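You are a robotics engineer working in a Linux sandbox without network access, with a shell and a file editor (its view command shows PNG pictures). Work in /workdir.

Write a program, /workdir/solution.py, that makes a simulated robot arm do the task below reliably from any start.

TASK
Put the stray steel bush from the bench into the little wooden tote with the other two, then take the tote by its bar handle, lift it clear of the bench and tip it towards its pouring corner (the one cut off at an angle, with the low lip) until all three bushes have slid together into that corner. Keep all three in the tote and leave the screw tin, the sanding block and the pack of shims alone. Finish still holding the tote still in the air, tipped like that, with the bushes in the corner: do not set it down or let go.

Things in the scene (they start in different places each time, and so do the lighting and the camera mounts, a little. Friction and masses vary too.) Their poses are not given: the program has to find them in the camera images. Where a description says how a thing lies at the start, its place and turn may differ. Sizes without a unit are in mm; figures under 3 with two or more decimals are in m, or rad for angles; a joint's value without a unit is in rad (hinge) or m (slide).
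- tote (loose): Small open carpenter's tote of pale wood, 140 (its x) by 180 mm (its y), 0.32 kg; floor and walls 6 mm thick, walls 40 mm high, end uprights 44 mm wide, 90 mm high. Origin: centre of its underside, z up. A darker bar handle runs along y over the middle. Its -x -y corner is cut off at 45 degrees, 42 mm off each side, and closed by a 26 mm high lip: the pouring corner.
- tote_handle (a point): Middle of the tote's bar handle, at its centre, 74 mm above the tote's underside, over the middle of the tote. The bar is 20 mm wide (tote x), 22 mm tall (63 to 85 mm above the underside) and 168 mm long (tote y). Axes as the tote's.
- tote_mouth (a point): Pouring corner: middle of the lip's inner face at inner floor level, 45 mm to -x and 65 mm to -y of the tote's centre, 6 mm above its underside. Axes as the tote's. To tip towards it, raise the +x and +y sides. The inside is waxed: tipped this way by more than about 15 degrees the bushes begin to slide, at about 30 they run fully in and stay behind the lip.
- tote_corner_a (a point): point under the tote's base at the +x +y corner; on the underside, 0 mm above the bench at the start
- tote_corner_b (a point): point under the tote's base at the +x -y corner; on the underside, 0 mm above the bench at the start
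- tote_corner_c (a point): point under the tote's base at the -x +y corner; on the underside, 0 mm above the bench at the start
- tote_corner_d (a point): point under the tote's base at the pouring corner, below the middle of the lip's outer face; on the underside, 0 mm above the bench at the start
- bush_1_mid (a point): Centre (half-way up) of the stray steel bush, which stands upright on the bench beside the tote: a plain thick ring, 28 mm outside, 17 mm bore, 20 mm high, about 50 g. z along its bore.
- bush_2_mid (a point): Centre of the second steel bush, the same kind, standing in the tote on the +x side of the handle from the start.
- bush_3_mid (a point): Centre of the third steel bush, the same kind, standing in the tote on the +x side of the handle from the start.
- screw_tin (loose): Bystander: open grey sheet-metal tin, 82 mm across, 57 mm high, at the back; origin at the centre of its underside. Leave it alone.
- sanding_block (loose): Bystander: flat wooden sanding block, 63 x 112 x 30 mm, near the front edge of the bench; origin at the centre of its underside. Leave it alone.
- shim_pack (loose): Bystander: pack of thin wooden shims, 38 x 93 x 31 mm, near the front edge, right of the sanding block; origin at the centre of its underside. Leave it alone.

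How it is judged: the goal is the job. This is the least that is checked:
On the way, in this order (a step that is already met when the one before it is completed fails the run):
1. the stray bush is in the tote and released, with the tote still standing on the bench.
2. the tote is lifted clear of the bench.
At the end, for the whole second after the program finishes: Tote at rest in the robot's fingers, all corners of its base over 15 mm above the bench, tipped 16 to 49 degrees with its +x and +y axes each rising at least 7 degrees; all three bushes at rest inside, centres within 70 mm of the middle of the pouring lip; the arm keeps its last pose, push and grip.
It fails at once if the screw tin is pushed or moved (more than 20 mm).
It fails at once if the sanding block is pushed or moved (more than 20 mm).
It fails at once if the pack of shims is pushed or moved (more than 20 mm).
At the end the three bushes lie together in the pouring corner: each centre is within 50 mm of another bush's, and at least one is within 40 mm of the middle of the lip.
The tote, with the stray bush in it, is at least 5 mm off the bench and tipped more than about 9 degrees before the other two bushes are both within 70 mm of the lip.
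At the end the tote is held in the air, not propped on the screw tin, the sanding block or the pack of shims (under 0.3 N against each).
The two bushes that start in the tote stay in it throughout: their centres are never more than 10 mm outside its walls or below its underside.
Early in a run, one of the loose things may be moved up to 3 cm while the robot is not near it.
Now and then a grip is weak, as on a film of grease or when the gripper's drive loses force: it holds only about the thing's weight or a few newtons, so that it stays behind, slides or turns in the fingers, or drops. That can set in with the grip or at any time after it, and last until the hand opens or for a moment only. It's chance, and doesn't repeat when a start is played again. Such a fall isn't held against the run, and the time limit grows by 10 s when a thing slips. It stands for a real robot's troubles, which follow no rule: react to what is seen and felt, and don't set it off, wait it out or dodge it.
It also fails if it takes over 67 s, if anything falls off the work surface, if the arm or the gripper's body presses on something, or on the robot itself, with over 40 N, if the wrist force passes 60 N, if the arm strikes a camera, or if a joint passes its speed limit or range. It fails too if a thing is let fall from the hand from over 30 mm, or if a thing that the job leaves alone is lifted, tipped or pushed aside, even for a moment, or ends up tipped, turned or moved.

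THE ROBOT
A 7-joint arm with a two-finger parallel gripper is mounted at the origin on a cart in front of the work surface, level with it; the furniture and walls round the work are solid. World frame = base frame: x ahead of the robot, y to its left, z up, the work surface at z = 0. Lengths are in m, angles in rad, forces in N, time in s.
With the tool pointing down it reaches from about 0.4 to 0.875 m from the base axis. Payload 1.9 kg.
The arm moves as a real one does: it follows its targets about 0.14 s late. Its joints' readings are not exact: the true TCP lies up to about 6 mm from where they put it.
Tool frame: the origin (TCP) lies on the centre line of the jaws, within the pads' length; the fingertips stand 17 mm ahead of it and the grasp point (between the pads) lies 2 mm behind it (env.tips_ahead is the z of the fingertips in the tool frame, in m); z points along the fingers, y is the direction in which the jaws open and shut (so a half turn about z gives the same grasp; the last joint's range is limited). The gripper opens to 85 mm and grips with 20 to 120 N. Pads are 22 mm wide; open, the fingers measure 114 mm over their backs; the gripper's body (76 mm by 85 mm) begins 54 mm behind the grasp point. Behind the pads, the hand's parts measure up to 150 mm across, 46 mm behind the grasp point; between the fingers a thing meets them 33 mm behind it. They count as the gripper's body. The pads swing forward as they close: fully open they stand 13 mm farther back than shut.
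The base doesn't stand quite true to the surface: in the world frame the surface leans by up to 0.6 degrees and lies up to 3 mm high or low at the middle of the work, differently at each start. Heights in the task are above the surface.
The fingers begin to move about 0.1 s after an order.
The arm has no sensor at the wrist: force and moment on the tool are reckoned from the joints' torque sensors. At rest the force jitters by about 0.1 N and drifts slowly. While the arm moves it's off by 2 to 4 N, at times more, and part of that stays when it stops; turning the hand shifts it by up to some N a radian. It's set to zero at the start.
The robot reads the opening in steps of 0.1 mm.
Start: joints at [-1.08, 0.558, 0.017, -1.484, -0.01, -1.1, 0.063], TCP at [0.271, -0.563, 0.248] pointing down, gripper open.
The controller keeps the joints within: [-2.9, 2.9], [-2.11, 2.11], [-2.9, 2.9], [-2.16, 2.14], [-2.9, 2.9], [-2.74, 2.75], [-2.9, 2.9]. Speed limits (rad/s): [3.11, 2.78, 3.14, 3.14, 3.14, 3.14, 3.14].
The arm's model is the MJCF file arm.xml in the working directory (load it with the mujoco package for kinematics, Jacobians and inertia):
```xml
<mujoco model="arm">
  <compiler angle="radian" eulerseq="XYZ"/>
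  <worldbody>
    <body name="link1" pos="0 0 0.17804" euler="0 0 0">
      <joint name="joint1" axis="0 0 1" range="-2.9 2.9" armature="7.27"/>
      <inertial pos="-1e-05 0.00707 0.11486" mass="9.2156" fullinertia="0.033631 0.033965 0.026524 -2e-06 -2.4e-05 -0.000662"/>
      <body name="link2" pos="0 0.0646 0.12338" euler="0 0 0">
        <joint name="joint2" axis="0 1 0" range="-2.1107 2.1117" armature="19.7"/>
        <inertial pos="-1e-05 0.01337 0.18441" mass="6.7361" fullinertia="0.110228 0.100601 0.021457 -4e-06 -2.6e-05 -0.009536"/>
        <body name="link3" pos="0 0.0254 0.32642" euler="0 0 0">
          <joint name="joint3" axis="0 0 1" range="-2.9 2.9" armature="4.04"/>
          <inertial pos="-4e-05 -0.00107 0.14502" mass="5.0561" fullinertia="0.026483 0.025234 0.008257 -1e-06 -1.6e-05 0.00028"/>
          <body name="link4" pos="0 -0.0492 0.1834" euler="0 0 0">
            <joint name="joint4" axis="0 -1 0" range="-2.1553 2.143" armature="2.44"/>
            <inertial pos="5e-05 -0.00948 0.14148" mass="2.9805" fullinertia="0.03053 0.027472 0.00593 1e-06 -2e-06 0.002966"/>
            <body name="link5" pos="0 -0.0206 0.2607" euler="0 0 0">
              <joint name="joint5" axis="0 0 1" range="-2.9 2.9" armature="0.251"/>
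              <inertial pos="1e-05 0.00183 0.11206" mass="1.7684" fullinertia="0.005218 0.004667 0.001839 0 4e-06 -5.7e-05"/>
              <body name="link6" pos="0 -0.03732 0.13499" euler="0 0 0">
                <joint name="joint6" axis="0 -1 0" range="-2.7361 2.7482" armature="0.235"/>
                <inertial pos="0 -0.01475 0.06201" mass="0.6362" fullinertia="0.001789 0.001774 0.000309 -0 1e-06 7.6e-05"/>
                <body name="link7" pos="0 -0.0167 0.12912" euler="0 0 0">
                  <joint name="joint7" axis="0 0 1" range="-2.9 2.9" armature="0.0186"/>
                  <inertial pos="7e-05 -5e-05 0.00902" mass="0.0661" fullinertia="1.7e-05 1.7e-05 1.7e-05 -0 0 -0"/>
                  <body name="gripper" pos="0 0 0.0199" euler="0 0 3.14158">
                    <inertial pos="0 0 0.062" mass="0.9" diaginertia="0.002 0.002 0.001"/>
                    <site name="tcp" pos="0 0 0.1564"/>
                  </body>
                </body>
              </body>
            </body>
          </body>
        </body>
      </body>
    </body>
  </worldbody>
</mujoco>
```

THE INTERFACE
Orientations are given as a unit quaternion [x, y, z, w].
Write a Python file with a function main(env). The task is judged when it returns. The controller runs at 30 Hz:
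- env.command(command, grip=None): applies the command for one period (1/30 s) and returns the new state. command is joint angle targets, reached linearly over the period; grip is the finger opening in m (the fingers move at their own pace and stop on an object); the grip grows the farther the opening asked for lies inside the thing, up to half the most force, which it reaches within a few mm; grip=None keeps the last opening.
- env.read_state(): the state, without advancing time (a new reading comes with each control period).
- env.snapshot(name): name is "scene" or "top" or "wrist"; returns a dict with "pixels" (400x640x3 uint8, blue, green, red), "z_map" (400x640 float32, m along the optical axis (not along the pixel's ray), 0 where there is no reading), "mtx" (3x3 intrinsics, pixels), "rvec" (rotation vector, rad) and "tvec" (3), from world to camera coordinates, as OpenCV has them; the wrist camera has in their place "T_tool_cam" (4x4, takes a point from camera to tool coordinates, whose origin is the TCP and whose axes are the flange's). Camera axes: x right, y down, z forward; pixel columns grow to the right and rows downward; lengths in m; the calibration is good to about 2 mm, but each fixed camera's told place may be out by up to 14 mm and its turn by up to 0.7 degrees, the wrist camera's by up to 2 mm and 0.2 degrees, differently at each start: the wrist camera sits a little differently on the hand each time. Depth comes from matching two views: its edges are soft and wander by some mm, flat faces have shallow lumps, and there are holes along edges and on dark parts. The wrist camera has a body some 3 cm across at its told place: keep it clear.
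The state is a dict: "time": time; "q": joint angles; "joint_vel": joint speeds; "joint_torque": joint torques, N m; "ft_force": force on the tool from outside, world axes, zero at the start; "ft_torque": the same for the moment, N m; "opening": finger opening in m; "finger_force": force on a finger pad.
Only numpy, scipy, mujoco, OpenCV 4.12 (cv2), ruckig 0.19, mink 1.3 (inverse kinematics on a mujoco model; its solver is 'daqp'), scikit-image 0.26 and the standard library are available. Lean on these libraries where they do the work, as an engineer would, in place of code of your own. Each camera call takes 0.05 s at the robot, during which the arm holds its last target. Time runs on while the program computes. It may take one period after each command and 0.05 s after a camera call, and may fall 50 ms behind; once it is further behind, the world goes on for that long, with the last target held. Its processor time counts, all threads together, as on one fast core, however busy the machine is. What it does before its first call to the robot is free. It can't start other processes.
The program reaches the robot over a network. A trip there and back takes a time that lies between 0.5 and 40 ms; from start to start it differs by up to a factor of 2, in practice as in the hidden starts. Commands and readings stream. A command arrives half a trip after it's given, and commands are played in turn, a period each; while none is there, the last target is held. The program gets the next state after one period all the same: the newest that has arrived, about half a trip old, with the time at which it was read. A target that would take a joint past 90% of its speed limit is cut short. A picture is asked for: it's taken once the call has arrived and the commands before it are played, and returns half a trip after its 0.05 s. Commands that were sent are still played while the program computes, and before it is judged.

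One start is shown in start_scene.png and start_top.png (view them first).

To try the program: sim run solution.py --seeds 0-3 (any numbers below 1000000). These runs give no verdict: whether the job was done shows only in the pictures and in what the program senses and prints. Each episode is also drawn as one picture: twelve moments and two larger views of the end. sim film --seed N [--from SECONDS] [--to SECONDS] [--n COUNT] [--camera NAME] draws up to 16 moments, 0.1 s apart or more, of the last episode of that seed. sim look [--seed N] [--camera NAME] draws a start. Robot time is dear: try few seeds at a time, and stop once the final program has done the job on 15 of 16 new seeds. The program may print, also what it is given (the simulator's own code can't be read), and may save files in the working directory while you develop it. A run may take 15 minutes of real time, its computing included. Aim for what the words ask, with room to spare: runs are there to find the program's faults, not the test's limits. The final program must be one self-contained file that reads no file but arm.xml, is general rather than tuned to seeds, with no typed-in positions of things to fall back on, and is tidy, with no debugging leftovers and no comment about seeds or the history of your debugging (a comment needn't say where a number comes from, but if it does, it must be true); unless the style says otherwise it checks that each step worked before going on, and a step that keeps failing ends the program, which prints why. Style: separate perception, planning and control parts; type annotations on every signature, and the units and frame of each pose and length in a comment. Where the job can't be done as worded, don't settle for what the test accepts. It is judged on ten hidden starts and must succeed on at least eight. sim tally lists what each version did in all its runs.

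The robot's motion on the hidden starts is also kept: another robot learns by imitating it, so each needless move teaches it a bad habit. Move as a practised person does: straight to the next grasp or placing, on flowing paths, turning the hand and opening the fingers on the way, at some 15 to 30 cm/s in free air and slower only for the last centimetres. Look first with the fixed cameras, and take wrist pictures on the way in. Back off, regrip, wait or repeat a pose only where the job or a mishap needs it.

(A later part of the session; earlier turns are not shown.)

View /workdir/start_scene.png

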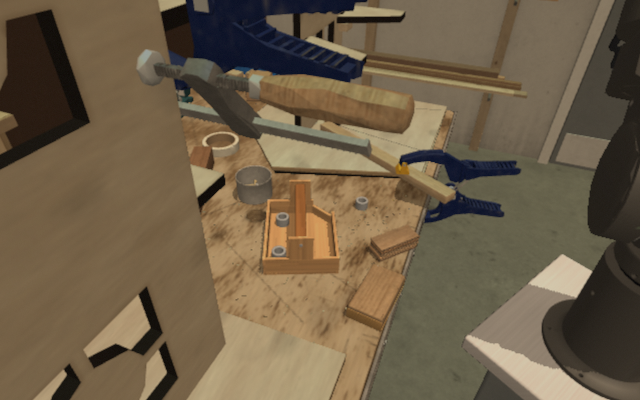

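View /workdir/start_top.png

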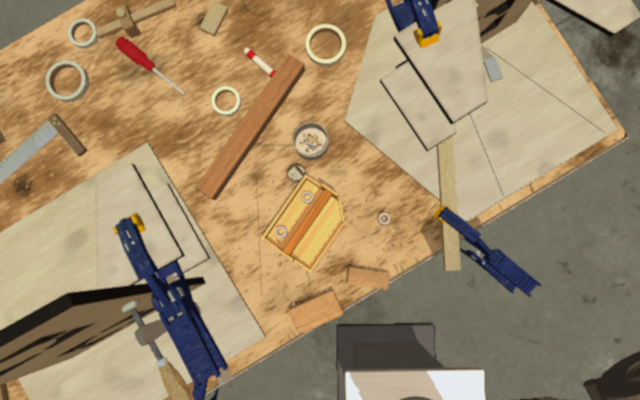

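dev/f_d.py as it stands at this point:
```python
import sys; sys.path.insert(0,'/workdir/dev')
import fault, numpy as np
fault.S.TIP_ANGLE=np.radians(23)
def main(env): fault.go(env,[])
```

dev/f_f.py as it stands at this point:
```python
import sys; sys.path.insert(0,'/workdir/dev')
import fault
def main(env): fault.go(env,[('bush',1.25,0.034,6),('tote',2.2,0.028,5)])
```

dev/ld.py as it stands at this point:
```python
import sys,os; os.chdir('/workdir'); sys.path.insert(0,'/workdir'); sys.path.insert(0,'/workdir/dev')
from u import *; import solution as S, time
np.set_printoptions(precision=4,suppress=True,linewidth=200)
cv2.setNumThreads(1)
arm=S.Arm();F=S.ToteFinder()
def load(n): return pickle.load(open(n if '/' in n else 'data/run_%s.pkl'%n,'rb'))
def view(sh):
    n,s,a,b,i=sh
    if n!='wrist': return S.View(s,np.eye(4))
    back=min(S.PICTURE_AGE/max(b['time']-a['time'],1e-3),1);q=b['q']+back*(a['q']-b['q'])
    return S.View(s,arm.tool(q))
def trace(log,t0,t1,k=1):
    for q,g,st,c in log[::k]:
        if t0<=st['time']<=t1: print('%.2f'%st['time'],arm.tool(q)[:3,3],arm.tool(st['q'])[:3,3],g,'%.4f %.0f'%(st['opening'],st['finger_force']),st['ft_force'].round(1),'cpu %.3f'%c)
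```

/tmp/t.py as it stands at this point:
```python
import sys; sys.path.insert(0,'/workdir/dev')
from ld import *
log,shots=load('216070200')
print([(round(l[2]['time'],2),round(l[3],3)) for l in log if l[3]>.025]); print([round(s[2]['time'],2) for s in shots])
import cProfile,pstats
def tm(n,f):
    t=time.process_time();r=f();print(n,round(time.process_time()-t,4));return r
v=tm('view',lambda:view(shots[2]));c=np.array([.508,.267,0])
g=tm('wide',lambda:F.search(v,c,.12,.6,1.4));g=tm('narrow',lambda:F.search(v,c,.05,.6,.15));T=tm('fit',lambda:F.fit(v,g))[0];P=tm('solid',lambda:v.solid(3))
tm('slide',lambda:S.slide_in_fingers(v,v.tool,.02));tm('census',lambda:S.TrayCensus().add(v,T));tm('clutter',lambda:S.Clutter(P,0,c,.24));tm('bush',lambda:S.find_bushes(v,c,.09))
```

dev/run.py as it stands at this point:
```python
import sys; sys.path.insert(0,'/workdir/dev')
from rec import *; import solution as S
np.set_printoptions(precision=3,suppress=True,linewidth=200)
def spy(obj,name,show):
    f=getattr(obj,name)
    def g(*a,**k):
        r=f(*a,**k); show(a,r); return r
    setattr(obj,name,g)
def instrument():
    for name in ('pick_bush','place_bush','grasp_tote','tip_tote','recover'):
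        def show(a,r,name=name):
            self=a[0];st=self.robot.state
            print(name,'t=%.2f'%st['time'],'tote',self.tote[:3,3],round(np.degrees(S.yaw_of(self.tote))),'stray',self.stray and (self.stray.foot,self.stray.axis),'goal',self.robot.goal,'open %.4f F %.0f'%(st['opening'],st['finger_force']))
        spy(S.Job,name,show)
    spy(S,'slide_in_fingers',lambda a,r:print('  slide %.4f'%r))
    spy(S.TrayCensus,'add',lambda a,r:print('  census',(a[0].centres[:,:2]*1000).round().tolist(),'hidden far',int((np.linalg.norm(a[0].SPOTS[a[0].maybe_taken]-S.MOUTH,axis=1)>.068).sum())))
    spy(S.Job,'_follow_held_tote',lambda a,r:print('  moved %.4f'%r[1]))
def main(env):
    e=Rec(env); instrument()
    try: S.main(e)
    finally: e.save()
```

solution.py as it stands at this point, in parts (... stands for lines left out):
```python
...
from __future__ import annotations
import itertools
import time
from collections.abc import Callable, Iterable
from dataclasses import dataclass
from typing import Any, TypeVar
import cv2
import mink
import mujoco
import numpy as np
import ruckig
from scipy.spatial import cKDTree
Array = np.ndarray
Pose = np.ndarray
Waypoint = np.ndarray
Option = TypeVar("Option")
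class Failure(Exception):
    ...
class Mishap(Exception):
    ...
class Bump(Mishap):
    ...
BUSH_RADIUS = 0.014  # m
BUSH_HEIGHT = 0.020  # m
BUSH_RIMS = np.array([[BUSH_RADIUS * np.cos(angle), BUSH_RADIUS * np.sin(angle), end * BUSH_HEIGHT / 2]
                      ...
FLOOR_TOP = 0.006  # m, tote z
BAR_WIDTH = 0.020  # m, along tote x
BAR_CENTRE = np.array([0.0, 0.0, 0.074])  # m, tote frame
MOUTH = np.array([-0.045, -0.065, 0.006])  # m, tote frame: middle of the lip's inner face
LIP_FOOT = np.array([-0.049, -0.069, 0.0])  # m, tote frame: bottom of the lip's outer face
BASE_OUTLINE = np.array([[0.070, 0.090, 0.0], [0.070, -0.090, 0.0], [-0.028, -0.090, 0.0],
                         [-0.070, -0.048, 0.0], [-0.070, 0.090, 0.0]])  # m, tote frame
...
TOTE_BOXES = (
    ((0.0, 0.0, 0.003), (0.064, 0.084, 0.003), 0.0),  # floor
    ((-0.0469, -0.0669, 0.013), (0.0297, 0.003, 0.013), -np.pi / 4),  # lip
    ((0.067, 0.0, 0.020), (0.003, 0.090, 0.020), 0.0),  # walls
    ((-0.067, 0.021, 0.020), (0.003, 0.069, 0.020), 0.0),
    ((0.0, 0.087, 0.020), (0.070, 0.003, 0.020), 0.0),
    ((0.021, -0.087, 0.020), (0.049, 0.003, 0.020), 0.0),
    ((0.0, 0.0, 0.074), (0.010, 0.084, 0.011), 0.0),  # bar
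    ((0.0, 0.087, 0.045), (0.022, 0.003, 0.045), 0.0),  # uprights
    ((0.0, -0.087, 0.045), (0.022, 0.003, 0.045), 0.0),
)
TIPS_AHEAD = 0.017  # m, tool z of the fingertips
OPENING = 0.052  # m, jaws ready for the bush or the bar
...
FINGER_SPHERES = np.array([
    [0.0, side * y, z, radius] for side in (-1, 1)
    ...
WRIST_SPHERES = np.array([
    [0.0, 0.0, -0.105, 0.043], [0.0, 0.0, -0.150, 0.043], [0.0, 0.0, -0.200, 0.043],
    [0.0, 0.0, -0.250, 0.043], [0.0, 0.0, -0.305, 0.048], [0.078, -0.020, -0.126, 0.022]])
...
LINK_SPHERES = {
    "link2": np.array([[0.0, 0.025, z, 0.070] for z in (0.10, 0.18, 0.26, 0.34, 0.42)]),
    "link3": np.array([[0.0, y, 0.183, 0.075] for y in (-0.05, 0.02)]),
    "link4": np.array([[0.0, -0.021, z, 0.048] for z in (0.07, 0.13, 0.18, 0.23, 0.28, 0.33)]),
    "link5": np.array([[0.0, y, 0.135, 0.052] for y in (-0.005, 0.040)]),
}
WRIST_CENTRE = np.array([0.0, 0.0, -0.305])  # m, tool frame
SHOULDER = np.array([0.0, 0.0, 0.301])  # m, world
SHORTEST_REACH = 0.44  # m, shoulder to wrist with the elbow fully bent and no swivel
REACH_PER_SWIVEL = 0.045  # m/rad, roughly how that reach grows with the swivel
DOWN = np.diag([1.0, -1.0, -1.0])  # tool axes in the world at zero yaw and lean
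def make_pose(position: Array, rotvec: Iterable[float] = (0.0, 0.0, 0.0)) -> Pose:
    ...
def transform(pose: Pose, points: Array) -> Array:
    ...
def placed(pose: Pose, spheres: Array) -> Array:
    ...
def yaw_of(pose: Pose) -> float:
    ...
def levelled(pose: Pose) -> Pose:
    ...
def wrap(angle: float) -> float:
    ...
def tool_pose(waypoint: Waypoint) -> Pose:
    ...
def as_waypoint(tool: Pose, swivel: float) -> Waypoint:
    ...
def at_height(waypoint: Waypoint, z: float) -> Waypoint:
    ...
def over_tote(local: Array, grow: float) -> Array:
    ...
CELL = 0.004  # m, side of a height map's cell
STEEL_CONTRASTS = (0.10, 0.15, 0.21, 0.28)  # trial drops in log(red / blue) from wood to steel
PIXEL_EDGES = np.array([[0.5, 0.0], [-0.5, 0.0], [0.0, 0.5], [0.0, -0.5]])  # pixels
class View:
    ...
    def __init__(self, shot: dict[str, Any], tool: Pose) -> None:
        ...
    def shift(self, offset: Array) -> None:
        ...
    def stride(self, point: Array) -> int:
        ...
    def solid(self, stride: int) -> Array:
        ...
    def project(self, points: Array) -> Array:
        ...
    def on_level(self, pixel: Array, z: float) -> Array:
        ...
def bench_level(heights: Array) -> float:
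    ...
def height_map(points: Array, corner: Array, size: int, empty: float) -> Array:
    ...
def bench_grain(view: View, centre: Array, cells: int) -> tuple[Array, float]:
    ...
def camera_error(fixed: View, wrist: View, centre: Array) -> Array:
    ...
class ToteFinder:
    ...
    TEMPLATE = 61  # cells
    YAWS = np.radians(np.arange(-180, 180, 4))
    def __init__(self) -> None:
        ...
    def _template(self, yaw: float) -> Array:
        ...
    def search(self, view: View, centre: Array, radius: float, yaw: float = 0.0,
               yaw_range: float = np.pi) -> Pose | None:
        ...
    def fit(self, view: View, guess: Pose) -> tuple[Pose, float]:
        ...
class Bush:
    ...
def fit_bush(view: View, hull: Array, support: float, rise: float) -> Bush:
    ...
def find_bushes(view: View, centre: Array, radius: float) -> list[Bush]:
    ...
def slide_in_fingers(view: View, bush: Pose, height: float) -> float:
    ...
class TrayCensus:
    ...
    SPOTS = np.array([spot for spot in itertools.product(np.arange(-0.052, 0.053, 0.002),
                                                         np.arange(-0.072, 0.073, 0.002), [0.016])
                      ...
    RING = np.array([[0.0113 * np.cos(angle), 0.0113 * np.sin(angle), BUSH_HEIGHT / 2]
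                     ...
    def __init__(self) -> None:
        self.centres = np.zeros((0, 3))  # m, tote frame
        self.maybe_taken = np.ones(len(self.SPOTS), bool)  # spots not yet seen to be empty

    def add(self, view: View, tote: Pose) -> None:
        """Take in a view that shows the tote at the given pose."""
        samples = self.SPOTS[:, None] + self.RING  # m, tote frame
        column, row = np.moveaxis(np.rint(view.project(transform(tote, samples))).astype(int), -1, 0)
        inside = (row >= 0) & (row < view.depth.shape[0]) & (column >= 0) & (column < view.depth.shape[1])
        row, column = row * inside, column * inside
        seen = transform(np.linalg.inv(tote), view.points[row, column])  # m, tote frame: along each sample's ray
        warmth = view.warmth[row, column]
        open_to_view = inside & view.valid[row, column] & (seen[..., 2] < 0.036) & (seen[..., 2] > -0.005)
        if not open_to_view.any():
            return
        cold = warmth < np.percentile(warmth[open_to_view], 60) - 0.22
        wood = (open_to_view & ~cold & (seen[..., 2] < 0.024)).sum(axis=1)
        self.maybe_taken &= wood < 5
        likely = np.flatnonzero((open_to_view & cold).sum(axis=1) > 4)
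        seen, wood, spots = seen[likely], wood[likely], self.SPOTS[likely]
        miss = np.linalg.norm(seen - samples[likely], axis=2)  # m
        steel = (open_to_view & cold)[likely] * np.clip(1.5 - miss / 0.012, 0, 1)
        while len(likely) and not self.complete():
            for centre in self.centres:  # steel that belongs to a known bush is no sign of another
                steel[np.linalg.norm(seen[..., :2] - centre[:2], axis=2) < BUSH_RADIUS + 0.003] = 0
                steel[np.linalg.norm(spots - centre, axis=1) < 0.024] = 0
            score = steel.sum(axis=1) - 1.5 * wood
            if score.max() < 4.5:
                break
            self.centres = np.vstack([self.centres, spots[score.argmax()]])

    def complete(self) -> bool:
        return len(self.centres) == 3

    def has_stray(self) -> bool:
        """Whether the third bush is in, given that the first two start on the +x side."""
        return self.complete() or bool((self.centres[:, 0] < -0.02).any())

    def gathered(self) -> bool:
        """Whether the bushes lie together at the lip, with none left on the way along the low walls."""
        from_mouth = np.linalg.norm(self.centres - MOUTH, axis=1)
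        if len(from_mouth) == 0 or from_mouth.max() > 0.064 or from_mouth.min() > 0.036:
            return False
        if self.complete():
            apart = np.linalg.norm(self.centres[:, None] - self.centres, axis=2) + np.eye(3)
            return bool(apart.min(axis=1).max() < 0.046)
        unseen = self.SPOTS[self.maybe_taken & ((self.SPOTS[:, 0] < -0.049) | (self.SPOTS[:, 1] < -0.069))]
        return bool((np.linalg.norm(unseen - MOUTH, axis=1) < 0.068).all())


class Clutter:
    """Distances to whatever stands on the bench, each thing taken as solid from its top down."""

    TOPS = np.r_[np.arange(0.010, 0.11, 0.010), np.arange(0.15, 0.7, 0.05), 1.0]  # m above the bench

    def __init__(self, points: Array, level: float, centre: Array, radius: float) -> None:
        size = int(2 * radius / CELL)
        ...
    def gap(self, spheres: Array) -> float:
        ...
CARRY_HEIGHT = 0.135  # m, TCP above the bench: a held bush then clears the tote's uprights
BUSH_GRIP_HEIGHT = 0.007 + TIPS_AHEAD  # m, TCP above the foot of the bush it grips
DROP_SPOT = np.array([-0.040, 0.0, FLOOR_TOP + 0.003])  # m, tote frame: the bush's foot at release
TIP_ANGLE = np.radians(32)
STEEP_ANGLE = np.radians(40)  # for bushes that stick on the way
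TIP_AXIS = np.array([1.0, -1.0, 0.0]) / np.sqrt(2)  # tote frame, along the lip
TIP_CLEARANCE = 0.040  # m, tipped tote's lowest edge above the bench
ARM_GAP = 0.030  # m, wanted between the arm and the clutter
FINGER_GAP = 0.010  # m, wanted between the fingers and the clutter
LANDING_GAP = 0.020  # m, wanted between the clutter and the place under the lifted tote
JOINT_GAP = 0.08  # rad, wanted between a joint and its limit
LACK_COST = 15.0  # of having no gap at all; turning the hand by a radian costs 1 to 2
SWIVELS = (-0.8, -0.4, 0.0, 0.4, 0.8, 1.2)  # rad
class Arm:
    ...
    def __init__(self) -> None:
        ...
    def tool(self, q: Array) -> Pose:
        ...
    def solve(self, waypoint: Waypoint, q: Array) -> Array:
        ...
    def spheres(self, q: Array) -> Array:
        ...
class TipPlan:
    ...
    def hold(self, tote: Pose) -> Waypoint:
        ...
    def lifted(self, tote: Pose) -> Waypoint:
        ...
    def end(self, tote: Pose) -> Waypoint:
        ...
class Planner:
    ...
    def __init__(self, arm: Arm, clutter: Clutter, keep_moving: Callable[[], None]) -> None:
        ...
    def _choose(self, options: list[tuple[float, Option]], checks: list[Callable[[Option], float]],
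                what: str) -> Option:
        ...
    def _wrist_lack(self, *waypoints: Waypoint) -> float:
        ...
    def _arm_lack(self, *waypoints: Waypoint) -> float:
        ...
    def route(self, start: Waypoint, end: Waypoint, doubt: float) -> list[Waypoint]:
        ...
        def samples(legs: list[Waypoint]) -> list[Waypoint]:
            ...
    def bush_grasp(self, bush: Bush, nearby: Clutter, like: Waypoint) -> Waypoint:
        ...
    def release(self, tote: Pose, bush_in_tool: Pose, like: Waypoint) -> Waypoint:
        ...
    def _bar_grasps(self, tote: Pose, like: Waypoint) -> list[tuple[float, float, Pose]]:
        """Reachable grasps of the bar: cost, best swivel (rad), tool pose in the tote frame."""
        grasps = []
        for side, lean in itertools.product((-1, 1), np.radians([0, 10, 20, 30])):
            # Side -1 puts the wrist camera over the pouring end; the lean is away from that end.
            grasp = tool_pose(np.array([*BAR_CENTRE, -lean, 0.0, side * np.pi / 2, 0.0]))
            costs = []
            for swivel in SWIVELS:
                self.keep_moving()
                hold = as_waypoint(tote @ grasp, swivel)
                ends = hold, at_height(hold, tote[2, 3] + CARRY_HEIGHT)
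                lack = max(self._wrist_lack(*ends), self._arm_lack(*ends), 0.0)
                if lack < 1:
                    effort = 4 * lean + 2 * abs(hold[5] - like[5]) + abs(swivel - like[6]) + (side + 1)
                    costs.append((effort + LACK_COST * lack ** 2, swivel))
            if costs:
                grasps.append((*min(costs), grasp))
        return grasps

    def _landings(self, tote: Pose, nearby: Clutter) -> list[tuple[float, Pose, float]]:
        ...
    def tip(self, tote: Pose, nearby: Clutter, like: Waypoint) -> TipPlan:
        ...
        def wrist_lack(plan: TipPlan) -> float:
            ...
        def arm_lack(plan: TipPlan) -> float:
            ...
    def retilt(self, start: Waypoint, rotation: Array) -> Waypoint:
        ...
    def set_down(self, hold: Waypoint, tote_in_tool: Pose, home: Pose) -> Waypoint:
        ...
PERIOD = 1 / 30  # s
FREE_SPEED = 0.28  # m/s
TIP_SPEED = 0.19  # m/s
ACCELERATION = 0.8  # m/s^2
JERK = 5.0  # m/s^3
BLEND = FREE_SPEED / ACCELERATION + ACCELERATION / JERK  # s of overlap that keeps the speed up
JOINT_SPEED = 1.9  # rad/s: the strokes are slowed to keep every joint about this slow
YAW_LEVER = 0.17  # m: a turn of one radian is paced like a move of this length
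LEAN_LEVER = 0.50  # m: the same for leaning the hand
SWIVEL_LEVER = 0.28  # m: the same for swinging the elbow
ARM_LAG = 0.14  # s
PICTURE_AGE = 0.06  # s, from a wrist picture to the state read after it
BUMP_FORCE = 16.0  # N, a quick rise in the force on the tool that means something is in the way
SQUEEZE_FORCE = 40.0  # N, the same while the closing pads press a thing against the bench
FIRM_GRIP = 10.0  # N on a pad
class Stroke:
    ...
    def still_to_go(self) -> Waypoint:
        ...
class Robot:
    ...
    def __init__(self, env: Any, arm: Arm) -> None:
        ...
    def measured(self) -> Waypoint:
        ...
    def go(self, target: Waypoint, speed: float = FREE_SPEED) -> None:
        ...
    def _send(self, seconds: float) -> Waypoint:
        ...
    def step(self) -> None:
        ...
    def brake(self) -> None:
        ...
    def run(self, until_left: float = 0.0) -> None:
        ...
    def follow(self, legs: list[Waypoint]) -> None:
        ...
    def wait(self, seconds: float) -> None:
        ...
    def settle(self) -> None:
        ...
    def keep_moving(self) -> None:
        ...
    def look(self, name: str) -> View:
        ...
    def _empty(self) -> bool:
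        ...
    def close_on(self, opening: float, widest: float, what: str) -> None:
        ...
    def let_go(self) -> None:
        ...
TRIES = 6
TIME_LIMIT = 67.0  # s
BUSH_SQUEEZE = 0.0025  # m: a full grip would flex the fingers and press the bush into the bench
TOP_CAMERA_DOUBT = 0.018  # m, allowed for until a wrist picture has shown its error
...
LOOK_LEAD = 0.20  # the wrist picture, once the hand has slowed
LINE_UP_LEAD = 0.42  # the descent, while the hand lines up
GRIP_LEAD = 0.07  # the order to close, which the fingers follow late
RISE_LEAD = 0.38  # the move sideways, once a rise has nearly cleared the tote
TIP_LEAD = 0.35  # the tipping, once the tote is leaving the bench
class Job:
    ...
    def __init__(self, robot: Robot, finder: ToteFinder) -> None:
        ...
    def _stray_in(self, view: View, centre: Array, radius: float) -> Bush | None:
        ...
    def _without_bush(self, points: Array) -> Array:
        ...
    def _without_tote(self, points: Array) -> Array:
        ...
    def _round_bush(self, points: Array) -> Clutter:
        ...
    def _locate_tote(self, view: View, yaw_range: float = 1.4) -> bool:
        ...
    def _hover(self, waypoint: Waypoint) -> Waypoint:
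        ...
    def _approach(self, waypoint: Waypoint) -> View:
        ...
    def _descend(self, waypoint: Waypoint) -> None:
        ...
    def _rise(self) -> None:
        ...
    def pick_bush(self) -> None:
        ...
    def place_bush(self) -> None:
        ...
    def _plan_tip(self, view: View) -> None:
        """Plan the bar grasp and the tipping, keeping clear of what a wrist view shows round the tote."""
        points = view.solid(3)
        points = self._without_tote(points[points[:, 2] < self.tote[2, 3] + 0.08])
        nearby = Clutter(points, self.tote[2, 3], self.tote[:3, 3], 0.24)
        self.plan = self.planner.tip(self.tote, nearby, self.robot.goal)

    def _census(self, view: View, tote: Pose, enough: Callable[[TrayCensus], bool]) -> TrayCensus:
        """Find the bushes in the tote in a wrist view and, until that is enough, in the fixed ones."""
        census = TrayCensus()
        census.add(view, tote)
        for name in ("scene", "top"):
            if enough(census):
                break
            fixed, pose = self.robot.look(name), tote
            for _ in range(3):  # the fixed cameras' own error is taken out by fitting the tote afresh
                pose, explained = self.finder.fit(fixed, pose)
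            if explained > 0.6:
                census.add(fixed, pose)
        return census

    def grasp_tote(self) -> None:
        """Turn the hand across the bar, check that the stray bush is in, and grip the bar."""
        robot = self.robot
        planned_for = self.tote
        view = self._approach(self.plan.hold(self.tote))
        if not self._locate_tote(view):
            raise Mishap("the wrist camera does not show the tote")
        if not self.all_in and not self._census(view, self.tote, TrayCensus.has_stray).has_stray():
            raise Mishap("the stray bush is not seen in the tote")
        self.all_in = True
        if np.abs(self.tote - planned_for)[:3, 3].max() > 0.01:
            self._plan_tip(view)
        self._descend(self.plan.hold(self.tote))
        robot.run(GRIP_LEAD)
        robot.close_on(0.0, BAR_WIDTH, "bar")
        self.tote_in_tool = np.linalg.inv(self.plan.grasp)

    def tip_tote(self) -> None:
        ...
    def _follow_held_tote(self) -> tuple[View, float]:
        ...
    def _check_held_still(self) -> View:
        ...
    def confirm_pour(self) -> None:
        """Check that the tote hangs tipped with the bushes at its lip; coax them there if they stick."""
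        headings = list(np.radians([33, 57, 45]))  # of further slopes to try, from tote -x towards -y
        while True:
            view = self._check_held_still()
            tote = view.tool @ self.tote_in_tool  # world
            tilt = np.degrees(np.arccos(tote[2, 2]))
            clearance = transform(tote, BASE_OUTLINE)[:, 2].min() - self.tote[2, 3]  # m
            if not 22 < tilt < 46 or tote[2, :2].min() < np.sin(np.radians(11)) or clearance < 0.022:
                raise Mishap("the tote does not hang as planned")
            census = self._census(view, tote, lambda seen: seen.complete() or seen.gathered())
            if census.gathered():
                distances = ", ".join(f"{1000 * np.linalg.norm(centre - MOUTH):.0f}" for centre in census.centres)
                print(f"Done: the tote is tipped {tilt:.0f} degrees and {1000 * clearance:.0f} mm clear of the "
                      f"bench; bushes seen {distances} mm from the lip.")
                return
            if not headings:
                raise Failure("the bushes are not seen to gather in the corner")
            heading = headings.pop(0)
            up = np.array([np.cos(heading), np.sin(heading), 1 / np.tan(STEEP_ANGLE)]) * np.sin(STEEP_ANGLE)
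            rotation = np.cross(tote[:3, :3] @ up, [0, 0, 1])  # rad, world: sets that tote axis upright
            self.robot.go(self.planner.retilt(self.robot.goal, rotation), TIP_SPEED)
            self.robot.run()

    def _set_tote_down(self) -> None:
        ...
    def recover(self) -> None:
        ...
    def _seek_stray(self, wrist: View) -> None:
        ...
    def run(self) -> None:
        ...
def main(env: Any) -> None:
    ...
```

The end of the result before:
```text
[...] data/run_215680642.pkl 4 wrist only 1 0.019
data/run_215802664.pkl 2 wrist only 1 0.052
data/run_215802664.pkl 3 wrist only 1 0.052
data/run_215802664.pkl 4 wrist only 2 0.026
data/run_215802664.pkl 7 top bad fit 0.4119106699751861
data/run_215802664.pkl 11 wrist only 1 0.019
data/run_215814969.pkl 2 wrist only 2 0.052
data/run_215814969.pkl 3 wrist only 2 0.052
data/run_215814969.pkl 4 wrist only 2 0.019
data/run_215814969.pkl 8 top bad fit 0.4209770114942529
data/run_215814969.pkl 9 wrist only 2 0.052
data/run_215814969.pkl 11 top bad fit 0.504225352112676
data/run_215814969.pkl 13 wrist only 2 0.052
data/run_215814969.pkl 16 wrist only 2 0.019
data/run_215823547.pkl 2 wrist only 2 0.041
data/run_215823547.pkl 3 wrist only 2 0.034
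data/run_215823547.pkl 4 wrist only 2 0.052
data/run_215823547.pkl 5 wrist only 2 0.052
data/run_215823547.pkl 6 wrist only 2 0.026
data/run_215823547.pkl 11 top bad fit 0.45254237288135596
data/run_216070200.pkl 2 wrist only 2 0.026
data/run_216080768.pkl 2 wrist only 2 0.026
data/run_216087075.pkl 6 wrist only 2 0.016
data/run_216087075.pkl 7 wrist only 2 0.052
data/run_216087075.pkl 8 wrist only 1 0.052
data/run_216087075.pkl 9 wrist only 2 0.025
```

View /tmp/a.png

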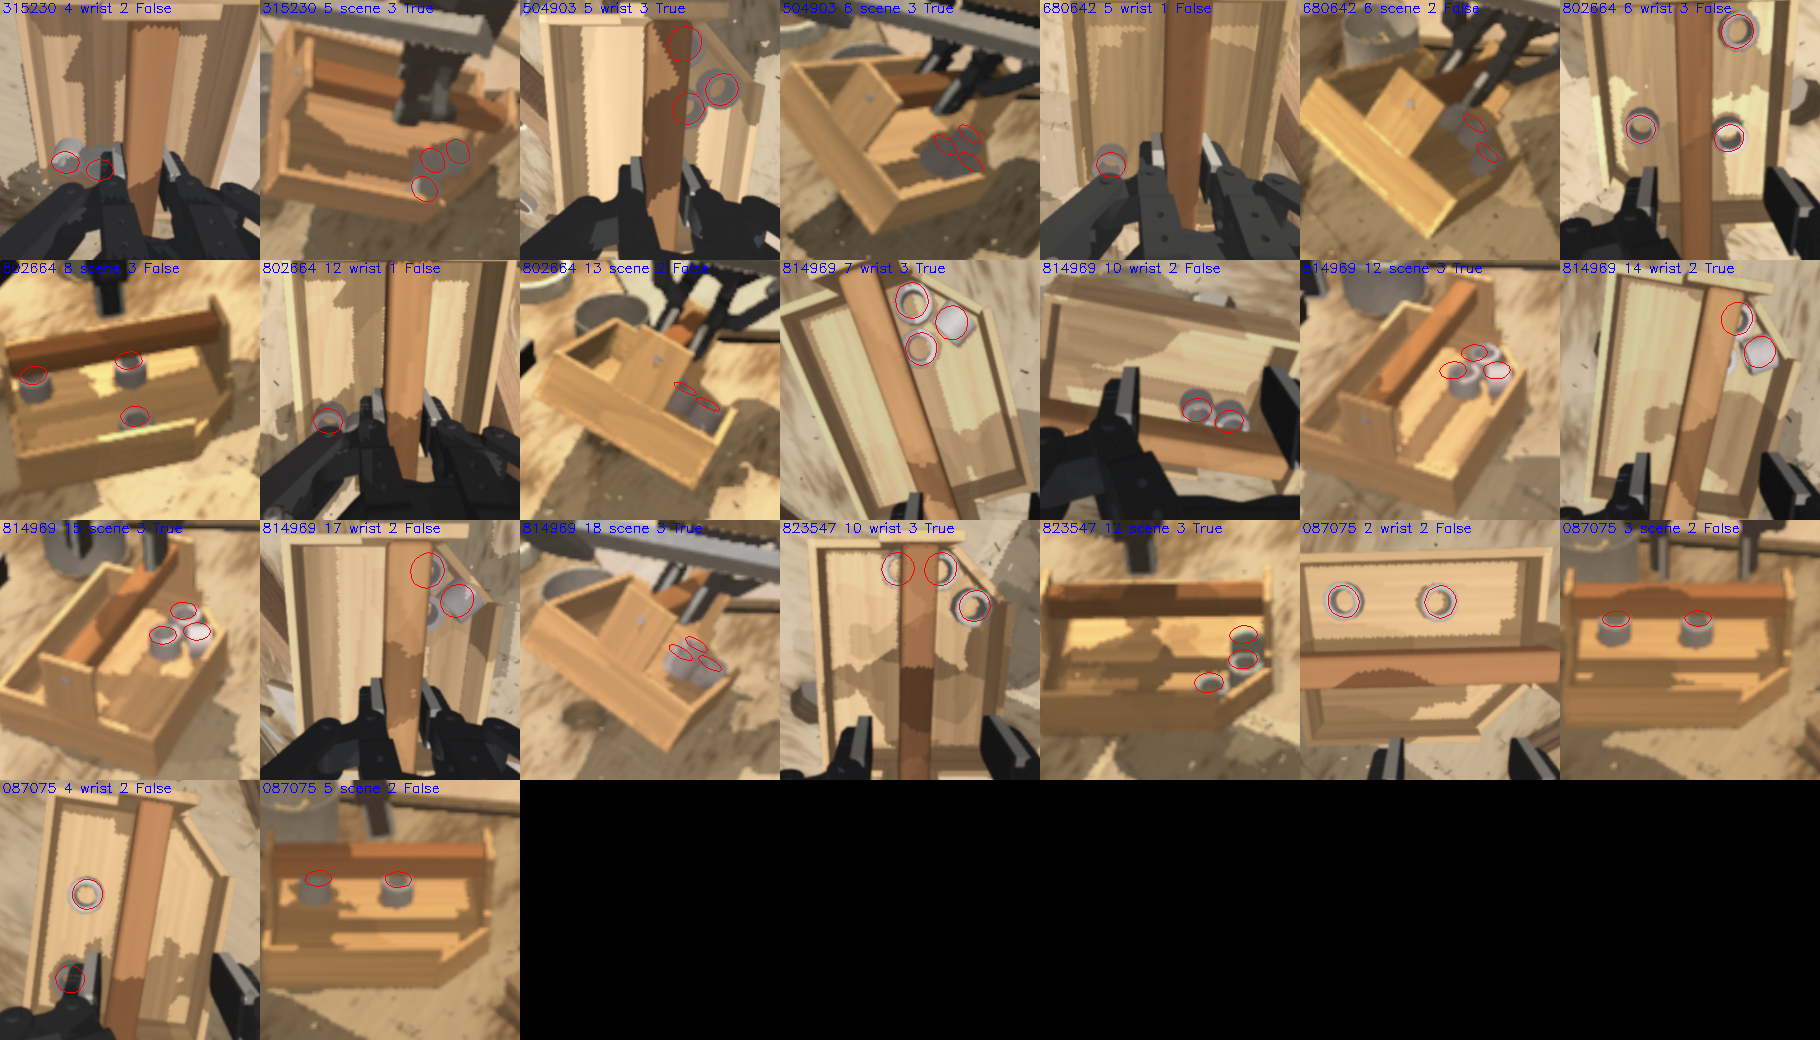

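```bash
cd /workdir; python - <<'E'
s=open('solution.py').read()
def rep(a,b):
    global s
    assert s.count(a)==1,(s.count(a),a); s=s.replace(a,b)
a=s.index('    def gathered(self)');b=s.index('class Clutter:')
s=s[:a]+'''    def gathered(self) -> bool:
        """Whether the bushes lie together at the lip; the hand may hide one, but none is seen elsewhere."""
        from_mouth = np.linalg.norm(self.centres - MOUTH, axis=1)  # m
        if len(from_mouth) < 2 or from_mouth.max() > 0.064 or from_mouth.min() > 0.036:
            return False
        apart = np.linalg.norm(self.centres[:, None] - self.centres, axis=2) + np.eye(len(from_mouth))  # m
        return not self.complete() or bool(apart.min(axis=1).max() < 0.046)


'''+s[b:]
rep('''        self.maybe_taken = np.ones(len(self.SPOTS), bool)  # spots not yet seen to be empty
''','')
rep('''        self.maybe_taken &= wood < 5
''','')
a=s.index('    def _census(self');b=s.index('    def grasp_tote')
s=s[:a]+'''    def _census(self, view: View, tote: Pose, enough: Callable[[TrayCensus], bool]) -> TrayCensus:
        """Find the bushes in the tote in a wrist view and, if that is not enough, with the scene camera."""
        census = TrayCensus()
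        census.add(view, tote)
        if not enough(census):
            scene = self.robot.look("scene")
            for _ in range(3):  # the scene camera's own error is taken out by fitting the tote afresh
                tote, explained = self.finder.fit(scene, tote)
            if explained > 0.6:
                census.add(scene, tote)
        return census

'''+s[b:]
rep('lambda seen: seen.complete() or seen.gathered()','TrayCensus.complete')
rep('''                      f"bench; bushes seen {distances} mm from the lip.")''','''                      f"bench; {len(census.centres)} of 3 bushes in sight, {distances} mm from the lip.")''')
rep('abs(swivel - like[6]) + (side + 1)','abs(swivel - like[6]) + 1.5 * (side + 1)')
open('solution.py','w').write(s)
s=open('dev/run.py').read()
s=s.replace(",'hidden far',int((np.linalg.norm(a[0].SPOTS[a[0].maybe_taken]-S.MOUTH,axis=1)>.068).sum())","")
open('dev/run.py','w').write(s)
E
OMP_NUM_THREADS=1 python dev/t7.py; sed -i 's/radians(23)/radians(14)/' dev/f_d.py; sed -i 's/^fault.S.TIP_ANGLE.*/fault.S.TIP_ANGLE=np.radians(32)\n_g=fault.S.TrayCensus.gathered; n=[0]\ndef g(s):\n    n[0]+=1; return n[0]>3 and _g(s)\nfault.S.TrayCensus.gathered=g/' dev/f_d.py
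(sim run dev/f_d.py --seeds 12 > /tmp/oa & sim run dev/f_f.py --seeds 10 > /tmp/oc; wait); cat /tmp/oa /tmp/oc
```

```text
[0.48 0.31] -36 [0.45 0.03] {'g0': 0.086, 't0': 0.005, 'legs': 1.0, 'short': 0.0, 'gap': 0.008, 'at': 0.461, 'v': 1.721, 'room': 0.069, 'err': 0.0, 'cpu': 0.117, 'T': 12.733, 'rise': 0.04, 'side': 1.0, 'swing': 1.047, 'dsw': -1.6}
[0.44 0.28] -19 [0.53 0.12] {'g0': 0.044, 't0': 0.01, 'legs': 2.0, 'short': 0.0, 'gap': 0.006, 'at': 0.665, 'v': 2.109, 'room': 0.025, 'err': 0.0, 'cpu': 1.005, 'T': 11.633, 'rise': 0.04, 'side': -1.0, 'swing': 1.047, 'dsw': 0.0}
[0.44 0.31] -50 [0.44 0.12] {'g0': 0.094, 't0': 0.013, 'legs': 2.0, 'short': 0.0, 'gap': 0.01, 'at': 0.462, 'v': 1.94, 'room': 0.025, 'err': 0.0, 'cpu': 0.185, 'T': 13.433, 'rise': 0.04, 'side': 1.0, 'swing': 0.698, 'dsw': -2.0}
[0.44 0.31] 33 [0.47 0.09] {'g0': 0.062, 't0': 0.013, 'legs': 2.0, 'short': 0.0, 'gap': 0.021, 'at': 0.696, 'v': 2.048, 'room': 0.025, 'err': 0.001, 'cpu': 1.636, 'T': 11.5, 'rise': 0.04, 'side': -1.0, 'swing': 0.0, 'dsw': 0.0}
g0 [0.027, 0.038, 0.054, 0.086, 0.115]
t0 [0.004, 0.004, 0.011, 0.022, 0.075]
legs [1.0, 1.0, 1.0, 2.0, 2.0]
short [0.0, 0.0, 0.0, 0.03, 0.03]
gap [0.006, 0.021, 0.03, 0.051, 0.07]
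at [0.207, 0.226, 0.506, 0.925, 0.997]
v [1.252, 1.609, 1.677, 2.011, 2.109]
room [0.025, 0.055, 0.085, 0.136, 0.182]
err [0.0, 0.0, 0.0, 0.0, 0.001]
cpu [0.057, 0.064, 0.075, 0.175, 1.636]
T [10.533, 10.733, 11.0, 11.677, 14.667]
rise [0.04, 0.04, 0.04, 0.04, 0.04]
side [-1.0, -1.0, -1.0, 1.0, 1.0]
swing [-0.349, 0.0, 0.0, 0.698, 1.047]
dsw [-2.0, -1.2, 0.0, 0.0, 0.4]
seed 12: ran (22.41 s, 0.28 s of it while the program computed)
  peaks (forces smoothed over 0.04 s; joint_speed as a share of its limit): {'wrist_N': 18.55, 'joint_speed': 0.58}
  printed:
    At 4.7 s: the thing slipped out of the fingers.
      census [[44.0, -22.0], [32.0, 24.0]]
    recover t=5.75 tote [0.531 0.263 0.006] -39 stray (array([ 0.424, -0.005,  0.004]), None) goal [ 0.425 -0.005  0.141 -0.     0.    -0.628 -0.4  ] open 0.0520 F 0
    pick_bush t=7.75 tote [0.531 0.263 0.006] -39 stray (array([ 0.424, -0.005,  0.004]), None) goal [ 0.424 -0.005  0.141 -0.     0.    -0.628 -0.4  ] open 0.0260 F 23
      slide 0.0007
    place_bush t=11.00 tote [0.53  0.262 0.006] -39 stray None goal [ 0.499  0.287  0.141  0.    -0.    -0.681  0.8  ] open 0.0520 F 0
      census [[-38.0, -2.0], [44.0, -22.0], [30.0, 26.0]]
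    grasp_tote t=13.42 tote [0.531 0.264 0.006] -39 stray None goal [ 0.531  0.264  0.08   0.    -0.    -2.246  0.   ] open 0.0190 F 60
    tip_tote t=15.58 tote [0.531 0.264 0.006] -39 stray None goal [ 0.507  0.197  0.152  0.062 -0.555 -2.246 -0.8  ] open 0.0190 F 63
      moved 0.0012
      moved 0.0005
      census [[-50.0, -28.0], [-26.0, -46.0], [-20.0, -72.0]]
      moved 0.0004
      moved 0.0003
      census [[-50.0, -28.0], [-26.0, -44.0], [-20.0, -72.0]]
      moved 0.0006
      moved 0.0007
      census [[-50.0, -30.0], [-26.0, -46.0], [-20.0, -72.0]]
      moved 0.0004
      moved 0.0006
      census [[-50.0, -28.0], [-26.0, -46.0], [-20.0, -72.0]]
    Done: the tote is tipped 40 degrees and 81 mm clear of the bench; 3 of 3 bushes in sight, 39, 29, 28 mm from the lip.
    /workdir/data/run_216258737.pkl
seed 12 drawn, picture: /workdir/pics/film_35_12.png
1 run
seed 10: ran (24.59 s, 0.45 s of it while the program computed)
  peaks (forces smoothed over 0.04 s; joint_speed as a share of its limit): {'wrist_N': 17.45, 'joint_speed': 0.57}
  printed:
    pick_bush t=4.58 tote [0.541 0.204 0.005] -33 stray (array([ 0.461, -0.018,  0.003]), None) goal [ 0.461 -0.018  0.14  -0.     0.    -0.89  -0.4  ] open 0.0262 F 37
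    FAULT bush 5.2167
    At 5.8 s: the thing slipped out of the fingers.
      census [[36.0, -16.0], [38.0, 54.0]]
    recover t=6.36 tote [0.54  0.207 0.004] -33 stray (array([0.446, 0.108, 0.005]), np.float64(0.0)) goal [ 0.504  0.208  0.14  -0.     0.    -0.602 -0.029] open 0.0520 F 0
    pick_bush t=9.09 tote [0.54  0.208 0.004] -34 stray (array([0.447, 0.109, 0.003]), np.float64(0.0)) goal [ 0.447  0.109  0.139 -0.    -0.     0.    -0.4  ] open 0.0251 F 59
      slide 0.0016
    place_bush t=11.62 tote [0.538 0.206 0.004] -33 stray None goal [ 0.505  0.228  0.139  0.    -0.    -0.573  0.   ] open 0.0520 F 0
      census [[36.0, -18.0], [-38.0, 0.0], [38.0, 48.0]]
    grasp_tote t=14.03 tote [0.543 0.207 0.004] -33 stray None goal [ 0.543  0.207  0.078 -0.147  0.094 -2.14   0.   ] open 0.0191 F 60
    tip_tote t=16.17 tote [0.543 0.207 0.004] -33 stray None goal [ 0.492  0.196  0.151 -0.031 -0.449 -2.174 -0.8  ] open 0.0190 F 62
    FAULT tote 16.2333
      moved 0.0161
    At 16.5 s: the tote has slipped in the fingers.
    At 16.9 s: the thing slipped out of the fingers.
      census [[-48.0, 34.0], [-22.0, -42.0], [-16.0, -70.0]]
    recover t=18.91 tote [0.537 0.196 0.004] -36 stray None goal [ 0.543  0.207  0.139 -0.147  0.094 -2.14   0.   ] open 0.0520 F 0
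    grasp_tote t=20.43 tote [0.536 0.196 0.004] -36 stray None goal [ 0.536  0.196  0.078 -0.142  0.101 -2.191  0.   ] open 0.0191 F 60
    tip_tote t=22.56 tote [0.536 0.196 0.004] -36 stray None goal [ 0.485  0.188  0.151 -0.054 -0.447 -2.226 -0.8  ] open 0.0191 F 59
      moved 0.0016
      moved 0.0003
      census [[-38.0, -52.0], [-52.0, -26.0], [-20.0, -72.0]]
    Done: the tote is tipped 32 degrees and 40 mm clear of the bench; 3 of 3 bushes in sight, 18, 41, 28 mm from the lip.
    /workdir/data/run_216252261.pkl
seed 10 drawn, picture: /workdir/pics/film_34_10.png
1 run
```

```bash
cd /workdir; cat > /tmp/t.py <<'E'
import sys; sys.path.insert(0,'/workdir/dev')
from ld import *
log,shots=load('216258737');trace(log,3.95,4.6);print();trace(log,7.1,7.55);print()
log,shots=load('216070200');trace(log,4.15,5.2);trace(log,5.2,7.5,6)
E
python /tmp/t.py
```

```text
3.98 [ 0.4254 -0.0049  0.0289] [ 0.4274 -0.0031  0.0292] 0.025500000000000002 0.0325 0 [-1.6  0.3 -0.3] cpu 0.001
4.01 [ 0.4254 -0.0049  0.0289] [ 0.4275 -0.0033  0.0292] 0.025500000000000002 0.0275 4 [-1.5  1.4  1.7] cpu 0.001
4.04 [ 0.4254 -0.0049  0.0289] [ 0.4275 -0.0034  0.0293] 0.025500000000000002 0.0262 28 [-3.3  4.  13.8] cpu 0.001
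4.08 [ 0.4254 -0.0049  0.0289] [ 0.4275 -0.0034  0.0292] 0.025500000000000002 0.0261 29 [-3.6  5.6 16.4] cpu 0.001
4.11 [ 0.4254 -0.0049  0.0289] [ 0.4275 -0.0035  0.0292] 0.025500000000000002 0.0261 30 [-3.4  5.7 17.2] cpu 0.001
4.14 [ 0.4254 -0.0049  0.0291] [ 0.4275 -0.0035  0.0292] 0.025500000000000002 0.0261 30 [-3.6  5.8 17.1] cpu 0.001
4.17 [ 0.4254 -0.0049  0.0297] [ 0.4275 -0.0035  0.0292] 0.025500000000000002 0.0261 30 [-3.8  5.5 17.4] cpu 0.001
4.21 [ 0.4254 -0.0049  0.0309] [ 0.4276 -0.0035  0.0292] 0.025500000000000002 0.0260 18 [-0.5 -0.4  0.8] cpu 0.001
4.24 [ 0.4254 -0.0049  0.0328] [ 0.4275 -0.0035  0.0292] 0.025500000000000002 0.0260 22 [-1.8  0.6 -0.9] cpu 0.001
4.28 [ 0.4254 -0.0049  0.0355] [ 0.4275 -0.0035  0.0291] 0.025500000000000002 0.0260 22 [-1.6  0.6 -1. ] cpu 0.001
4.31 [ 0.4254 -0.0049  0.0392] [ 0.4274 -0.0035  0.0292] 0.025500000000000002 0.0263 15 [-1.4  1.  -1.4] cpu 0.001
4.34 [ 0.4254 -0.0049  0.0437] [ 0.427  -0.0035  0.0294] 0.025500000000000002 0.0266 5 [-1.2  1.4 -1.9] cpu 0.001
4.38 [ 0.4254 -0.0049  0.0491] [ 0.4266 -0.0041  0.0304] 0.025500000000000002 0.0267 2 [-0.7  1.  -2.5] cpu 0.001
4.41 [ 0.4254 -0.0049  0.0554] [ 0.426  -0.0048  0.0325] 0.025500000000000002 0.0267 2 [-1.   1.  -2.1] cpu 0.001
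4.44 [ 0.4254 -0.0049  0.0624] [ 0.4254 -0.0055  0.0355] 0.025500000000000002 0.0267 1 [-2.4  0.3 -2.1] cpu 0.001
4.47 [ 0.4254 -0.0049  0.07  ] [ 0.4253 -0.0062  0.0395] 0.025500000000000002 0.0267 0 [-1.5  1.2 -2.7] cpu 0.001
4.51 [ 0.4254 -0.0049  0.0779] [ 0.4253 -0.0069  0.0443] 0.025500000000000002 0.0257 0 [-2.3  1.4 -3.1] cpu 0.001
4.54 [ 0.4254 -0.0049  0.0847] [ 0.4254 -0.0074  0.0499] 0.025500000000000002 0.0255 0 [-2.6  0.5 -2.3] cpu 0.001
4.58 [ 0.4254 -0.0049  0.09  ] [ 0.4255 -0.0077  0.0563] 0.025500000000000002 0.0255 0 [-2.4  0.  -2.1] cpu 0.001

7.12 [ 0.4237 -0.0054  0.0285] [ 0.4254 -0.0036  0.0285] 0.025500000000000002 0.0275 0 [-0.2  0.1  2. ] cpu 0.001
7.15 [ 0.4237 -0.0054  0.0285] [ 0.4254 -0.0036  0.0285] 0.025500000000000002 0.0260 22 [-2.4  3.  12.3] cpu 0.001
7.18 [ 0.4237 -0.0054  0.0285] [ 0.4254 -0.0037  0.0285] 0.025500000000000002 0.0260 24 [-2.8  4.5 16.5] cpu 0.001
7.22 [ 0.4237 -0.0054  0.0285] [ 0.4254 -0.0037  0.0285] 0.025500000000000002 0.0260 24 [-2.5  4.8 17.1] cpu 0.001
7.25 [ 0.4237 -0.0054  0.0287] [ 0.4254 -0.0037  0.0285] 0.025500000000000002 0.0260 24 [-2.6  4.8 17.4] cpu 0.001
7.28 [ 0.4237 -0.0054  0.0293] [ 0.4254 -0.0037  0.0285] 0.025500000000000002 0.0260 24 [-2.8  4.8 17.3] cpu 0.001
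7.32 [ 0.4237 -0.0054  0.0305] [ 0.4254 -0.0037  0.0285] 0.025500000000000002 0.0260 24 [-2.8  5.  17.3] cpu 0.001
7.35 [ 0.4237 -0.0054  0.0323] [ 0.4254 -0.0037  0.0285] 0.025500000000000002 0.0260 24 [-2.8  5.  17.4] cpu 0.001
7.38 [ 0.4237 -0.0054  0.0351] [ 0.4254 -0.0037  0.0285] 0.025500000000000002 0.0260 24 [-2.7  4.9 17.5] cpu 0.001
7.42 [ 0.4237 -0.0054  0.0387] [ 0.4255 -0.0037  0.0286] 0.025500000000000002 0.0260 23 [-1.9  1.3  7.3] cpu 0.002
7.45 [ 0.4237 -0.0054  0.0433] [ 0.4258 -0.0037  0.029 ] 0.025500000000000002 0.0260 23 [-0.4 -0.   0.6] cpu 0.001
7.48 [ 0.4237 -0.0054  0.0487] [ 0.4257 -0.004   0.03  ] 0.025500000000000002 0.0260 23 [-0.3  0.1 -0.5] cpu 0.002
7.52 [ 0.4237 -0.0054  0.055 ] [ 0.4251 -0.0048  0.0319] 0.025500000000000002 0.0260 23 [-0.2 -0.1 -0.9] cpu 0.001
7.55 [ 0.4237 -0.0054  0.062 ] [ 0.4244 -0.0052  0.0347] 0.025500000000000002 0.0260 23 [-0.2 -0.2 -2. ] cpu 0.001

4.17 [0.492  0.0189 0.0281] [0.4939 0.0191 0.0284] 0.025500000000000002 0.0363 0 [7.4 2.6 0.3] cpu 0.001
4.20 [0.492  0.0189 0.0281] [0.4937 0.0191 0.0283] 0.025500000000000002 0.0312 0 [7.3 3.1 0.6] cpu 0.001
4.23 [0.492  0.0189 0.0281] [0.4934 0.0191 0.0282] 0.025500000000000002 0.0266 3 [8.3 2.5 2.2] cpu 0.001
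4.27 [0.492  0.0189 0.0281] [0.4934 0.0191 0.0283] 0.025500000000000002 0.0260 23 [ 7.5  3.4 10.6] cpu 0.001
4.30 [0.492  0.0189 0.0281] [0.4934 0.019  0.0283] 0.025500000000000002 0.0260 23 [ 6.9  3.8 12.1] cpu 0.001
4.33 [0.492  0.0189 0.0281] [0.4934 0.019  0.0283] 0.025500000000000002 0.0260 23 [ 7.1  4.  12.8] cpu 0.001
4.37 [0.492  0.0189 0.0284] [0.4934 0.019  0.0283] 0.025500000000000002 0.0260 23 [ 7.   3.9 12.8] cpu 0.001
4.40 [0.492  0.0189 0.0289] [0.4934 0.019  0.0283] 0.025500000000000002 0.0260 23 [ 7.1  3.7 12.7] cpu 0.001
4.43 [0.492  0.0189 0.0301] [0.4934 0.019  0.0283] 0.025500000000000002 0.0260 23 [ 7.2  3.7 12.8] cpu 0.001
4.47 [0.492  0.0189 0.032 ] [0.4934 0.019  0.0283] 0.025500000000000002 0.0260 23 [ 6.9  3.9 12.9] cpu 0.001
4.50 [0.492  0.0189 0.0347] [0.4934 0.019  0.0283] 0.025500000000000002 0.0260 23 [ 7.2  3.7 12.8] cpu 0.001
4.53 [0.492  0.0189 0.0384] [0.4934 0.0191 0.0284] 0.025500000000000002 0.0260 23 [6.7 3.2 1.8] cpu 0.001
4.57 [0.492  0.0189 0.0429] [0.4937 0.0191 0.0289] 0.025500000000000002 0.0260 23 [ 7.5  3.1 -1. ] cpu 0.001
4.60 [0.492  0.0189 0.0483] [0.4932 0.019  0.03  ] 0.025500000000000002 0.0260 23 [ 7.1  3.  -1.8] cpu 0.001
4.63 [0.492  0.0189 0.0546] [0.4922 0.0189 0.032 ] 0.025500000000000002 0.0260 23 [ 7.1  3.  -2.2] cpu 0.001
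4.67 [0.492  0.0189 0.0616] [0.4912 0.0188 0.035 ] 0.025500000000000002 0.0260 23 [ 7.1  3.1 -2.4] cpu 0.001
4.70 [0.492  0.0189 0.0692] [0.4903 0.0187 0.0391] 0.025500000000000002 0.0260 23 [ 7.3  4.2 -2.3] cpu 0.001
4.73 [0.492  0.0189 0.0771] [0.4894 0.0186 0.0442] 0.025500000000000002 0.0260 23 [ 7.1  3.5 -2.6] cpu 0.001
4.77 [0.492  0.0189 0.0852] [0.4885 0.0185 0.0499] 0.025500000000000002 0.0260 23 [ 6.8  3.7 -2.8] cpu 0.001
4.80 [0.492  0.0189 0.0933] [0.4873 0.0184 0.0563] 0.025500000000000002 0.0260 23 [ 7.2  3.7 -2.4] cpu 0.001
4.83 [0.492  0.0189 0.1011] [0.4859 0.0182 0.0631] 0.025500000000000002 0.0263 15 [ 7.   4.2 -3.7] cpu 0.001
4.87 [0.492  0.0189 0.1086] [0.4851 0.0181 0.0705] 0.025500000000000002 0.0265 7 [ 6.4  2.7 -3. ] cpu 0.001
4.90 [0.492  0.019  0.1155] [0.485  0.0181 0.0783] 0.025500000000000002 0.0266 5 [ 7.5  2.  -1.9] cpu 0.009
4.93 [0.492  0.0192 0.1217] [0.4853 0.0182 0.0862] 0.025500000000000002 0.0266 4 [ 7.2  2.8 -0.7] cpu 0.001
4.97 [0.4919 0.0198 0.127 ] [0.4858 0.0182 0.0941] 0.025500000000000002 0.0259 20 [ 6.4  3.1 -1.1] cpu 0.001
5.00 [0.4919 0.0209 0.1314] [0.4862 0.0182 0.1017] 0.025500000000000002 0.0259 21 [ 6.6  3.7 -1.1] cpu 0.001
5.03 [0.4917 0.0228 0.1349] [0.4865 0.0184 0.1089] 0.025500000000000002 0.0259 21 [ 7.   3.1 -0.8] cpu 0.001
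5.07 [0.4915 0.0255 0.1375] [0.4867 0.0188 0.1154] 0.025500000000000002 0.0259 21 [ 7.1  2.5 -0.6] cpu 0.001
5.10 [0.4912 0.0292 0.1393] [0.4869 0.0196 0.1211] 0.025500000000000002 0.0259 21 [ 7.5  1.7 -0.6] cpu 0.001
5.13 [0.4909 0.0337 0.1403] [0.487  0.0207 0.126 ] 0.025500000000000002 0.0259 21 [ 7.8  1.7 -0.9] cpu 0.001
5.17 [0.4905 0.0391 0.1409] [0.487  0.0224 0.1301] 0.025500000000000002 0.0259 21 [ 7.7  1.8 -0.8] cpu 0.001
5.20 [0.49   0.0454 0.141 ] [0.4872 0.0248 0.1334] 0.025500000000000002 0.0259 21 [ 7.6  1.7 -0.8] cpu 0.001
5.23 [0.4895 0.0525 0.1411] [0.4875 0.0278 0.1359] 0.025500000000000002 0.0259 21 [ 7.2  0.5 -0.2] cpu 0.001
5.43 [0.4854 0.1059 0.1411] [0.4862 0.0648 0.14  ] 0.025500000000000002 0.0259 21 [7.  1.6 1.2] cpu 0.001
5.63 [0.4812 0.1618 0.1411] [0.4829 0.1191 0.1427] 0.025500000000000002 0.0259 21 [ 7.2  1.5 -0.4] cpu 0.001
5.83 [0.4773 0.2141 0.1411] [0.4786 0.1747 0.1427] 0.025500000000000002 0.0259 21 [ 7.2  1.3 -1.2] cpu 0.001
6.15 [0.4753 0.2408 0.1411] [0.4741 0.2352 0.142 ] 0.025500000000000002 0.0259 21 [ 7.6  0.7 -0.9] cpu 0.054
6.35 [0.4749 0.244  0.1344] [0.475  0.2411 0.1412] 0.025500000000000002 0.0259 21 [ 7.5  1.7 -0.3] cpu 0.001
6.55 [0.4749 0.2441 0.1006] [0.4788 0.2455 0.1297] 0.025500000000000002 0.0259 21 [6.7 1.  1.2] cpu 0.001
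6.75 [0.4749 0.2441 0.0587] [0.4803 0.2464 0.0916] 0.025500000000000002 0.0259 21 [7.7 2.5 0.3] cpu 0.001
6.95 [0.4749 0.2441 0.0415] [0.4788 0.2456 0.0535] 0.025500000000000002 0.0259 21 [ 8.3  3.2 -1.1] cpu 0.001
7.15 [0.4749 0.2441 0.041 ] [0.4764 0.2441 0.0418] 0.052 0.0259 21 [ 7.   3.9 -0.2] cpu 0.001
7.35 [0.4749 0.2441 0.0418] [0.4758 0.2438 0.0414] 0.052 0.0511 0 [7.4 3.5 0.4] cpu 0.027
```

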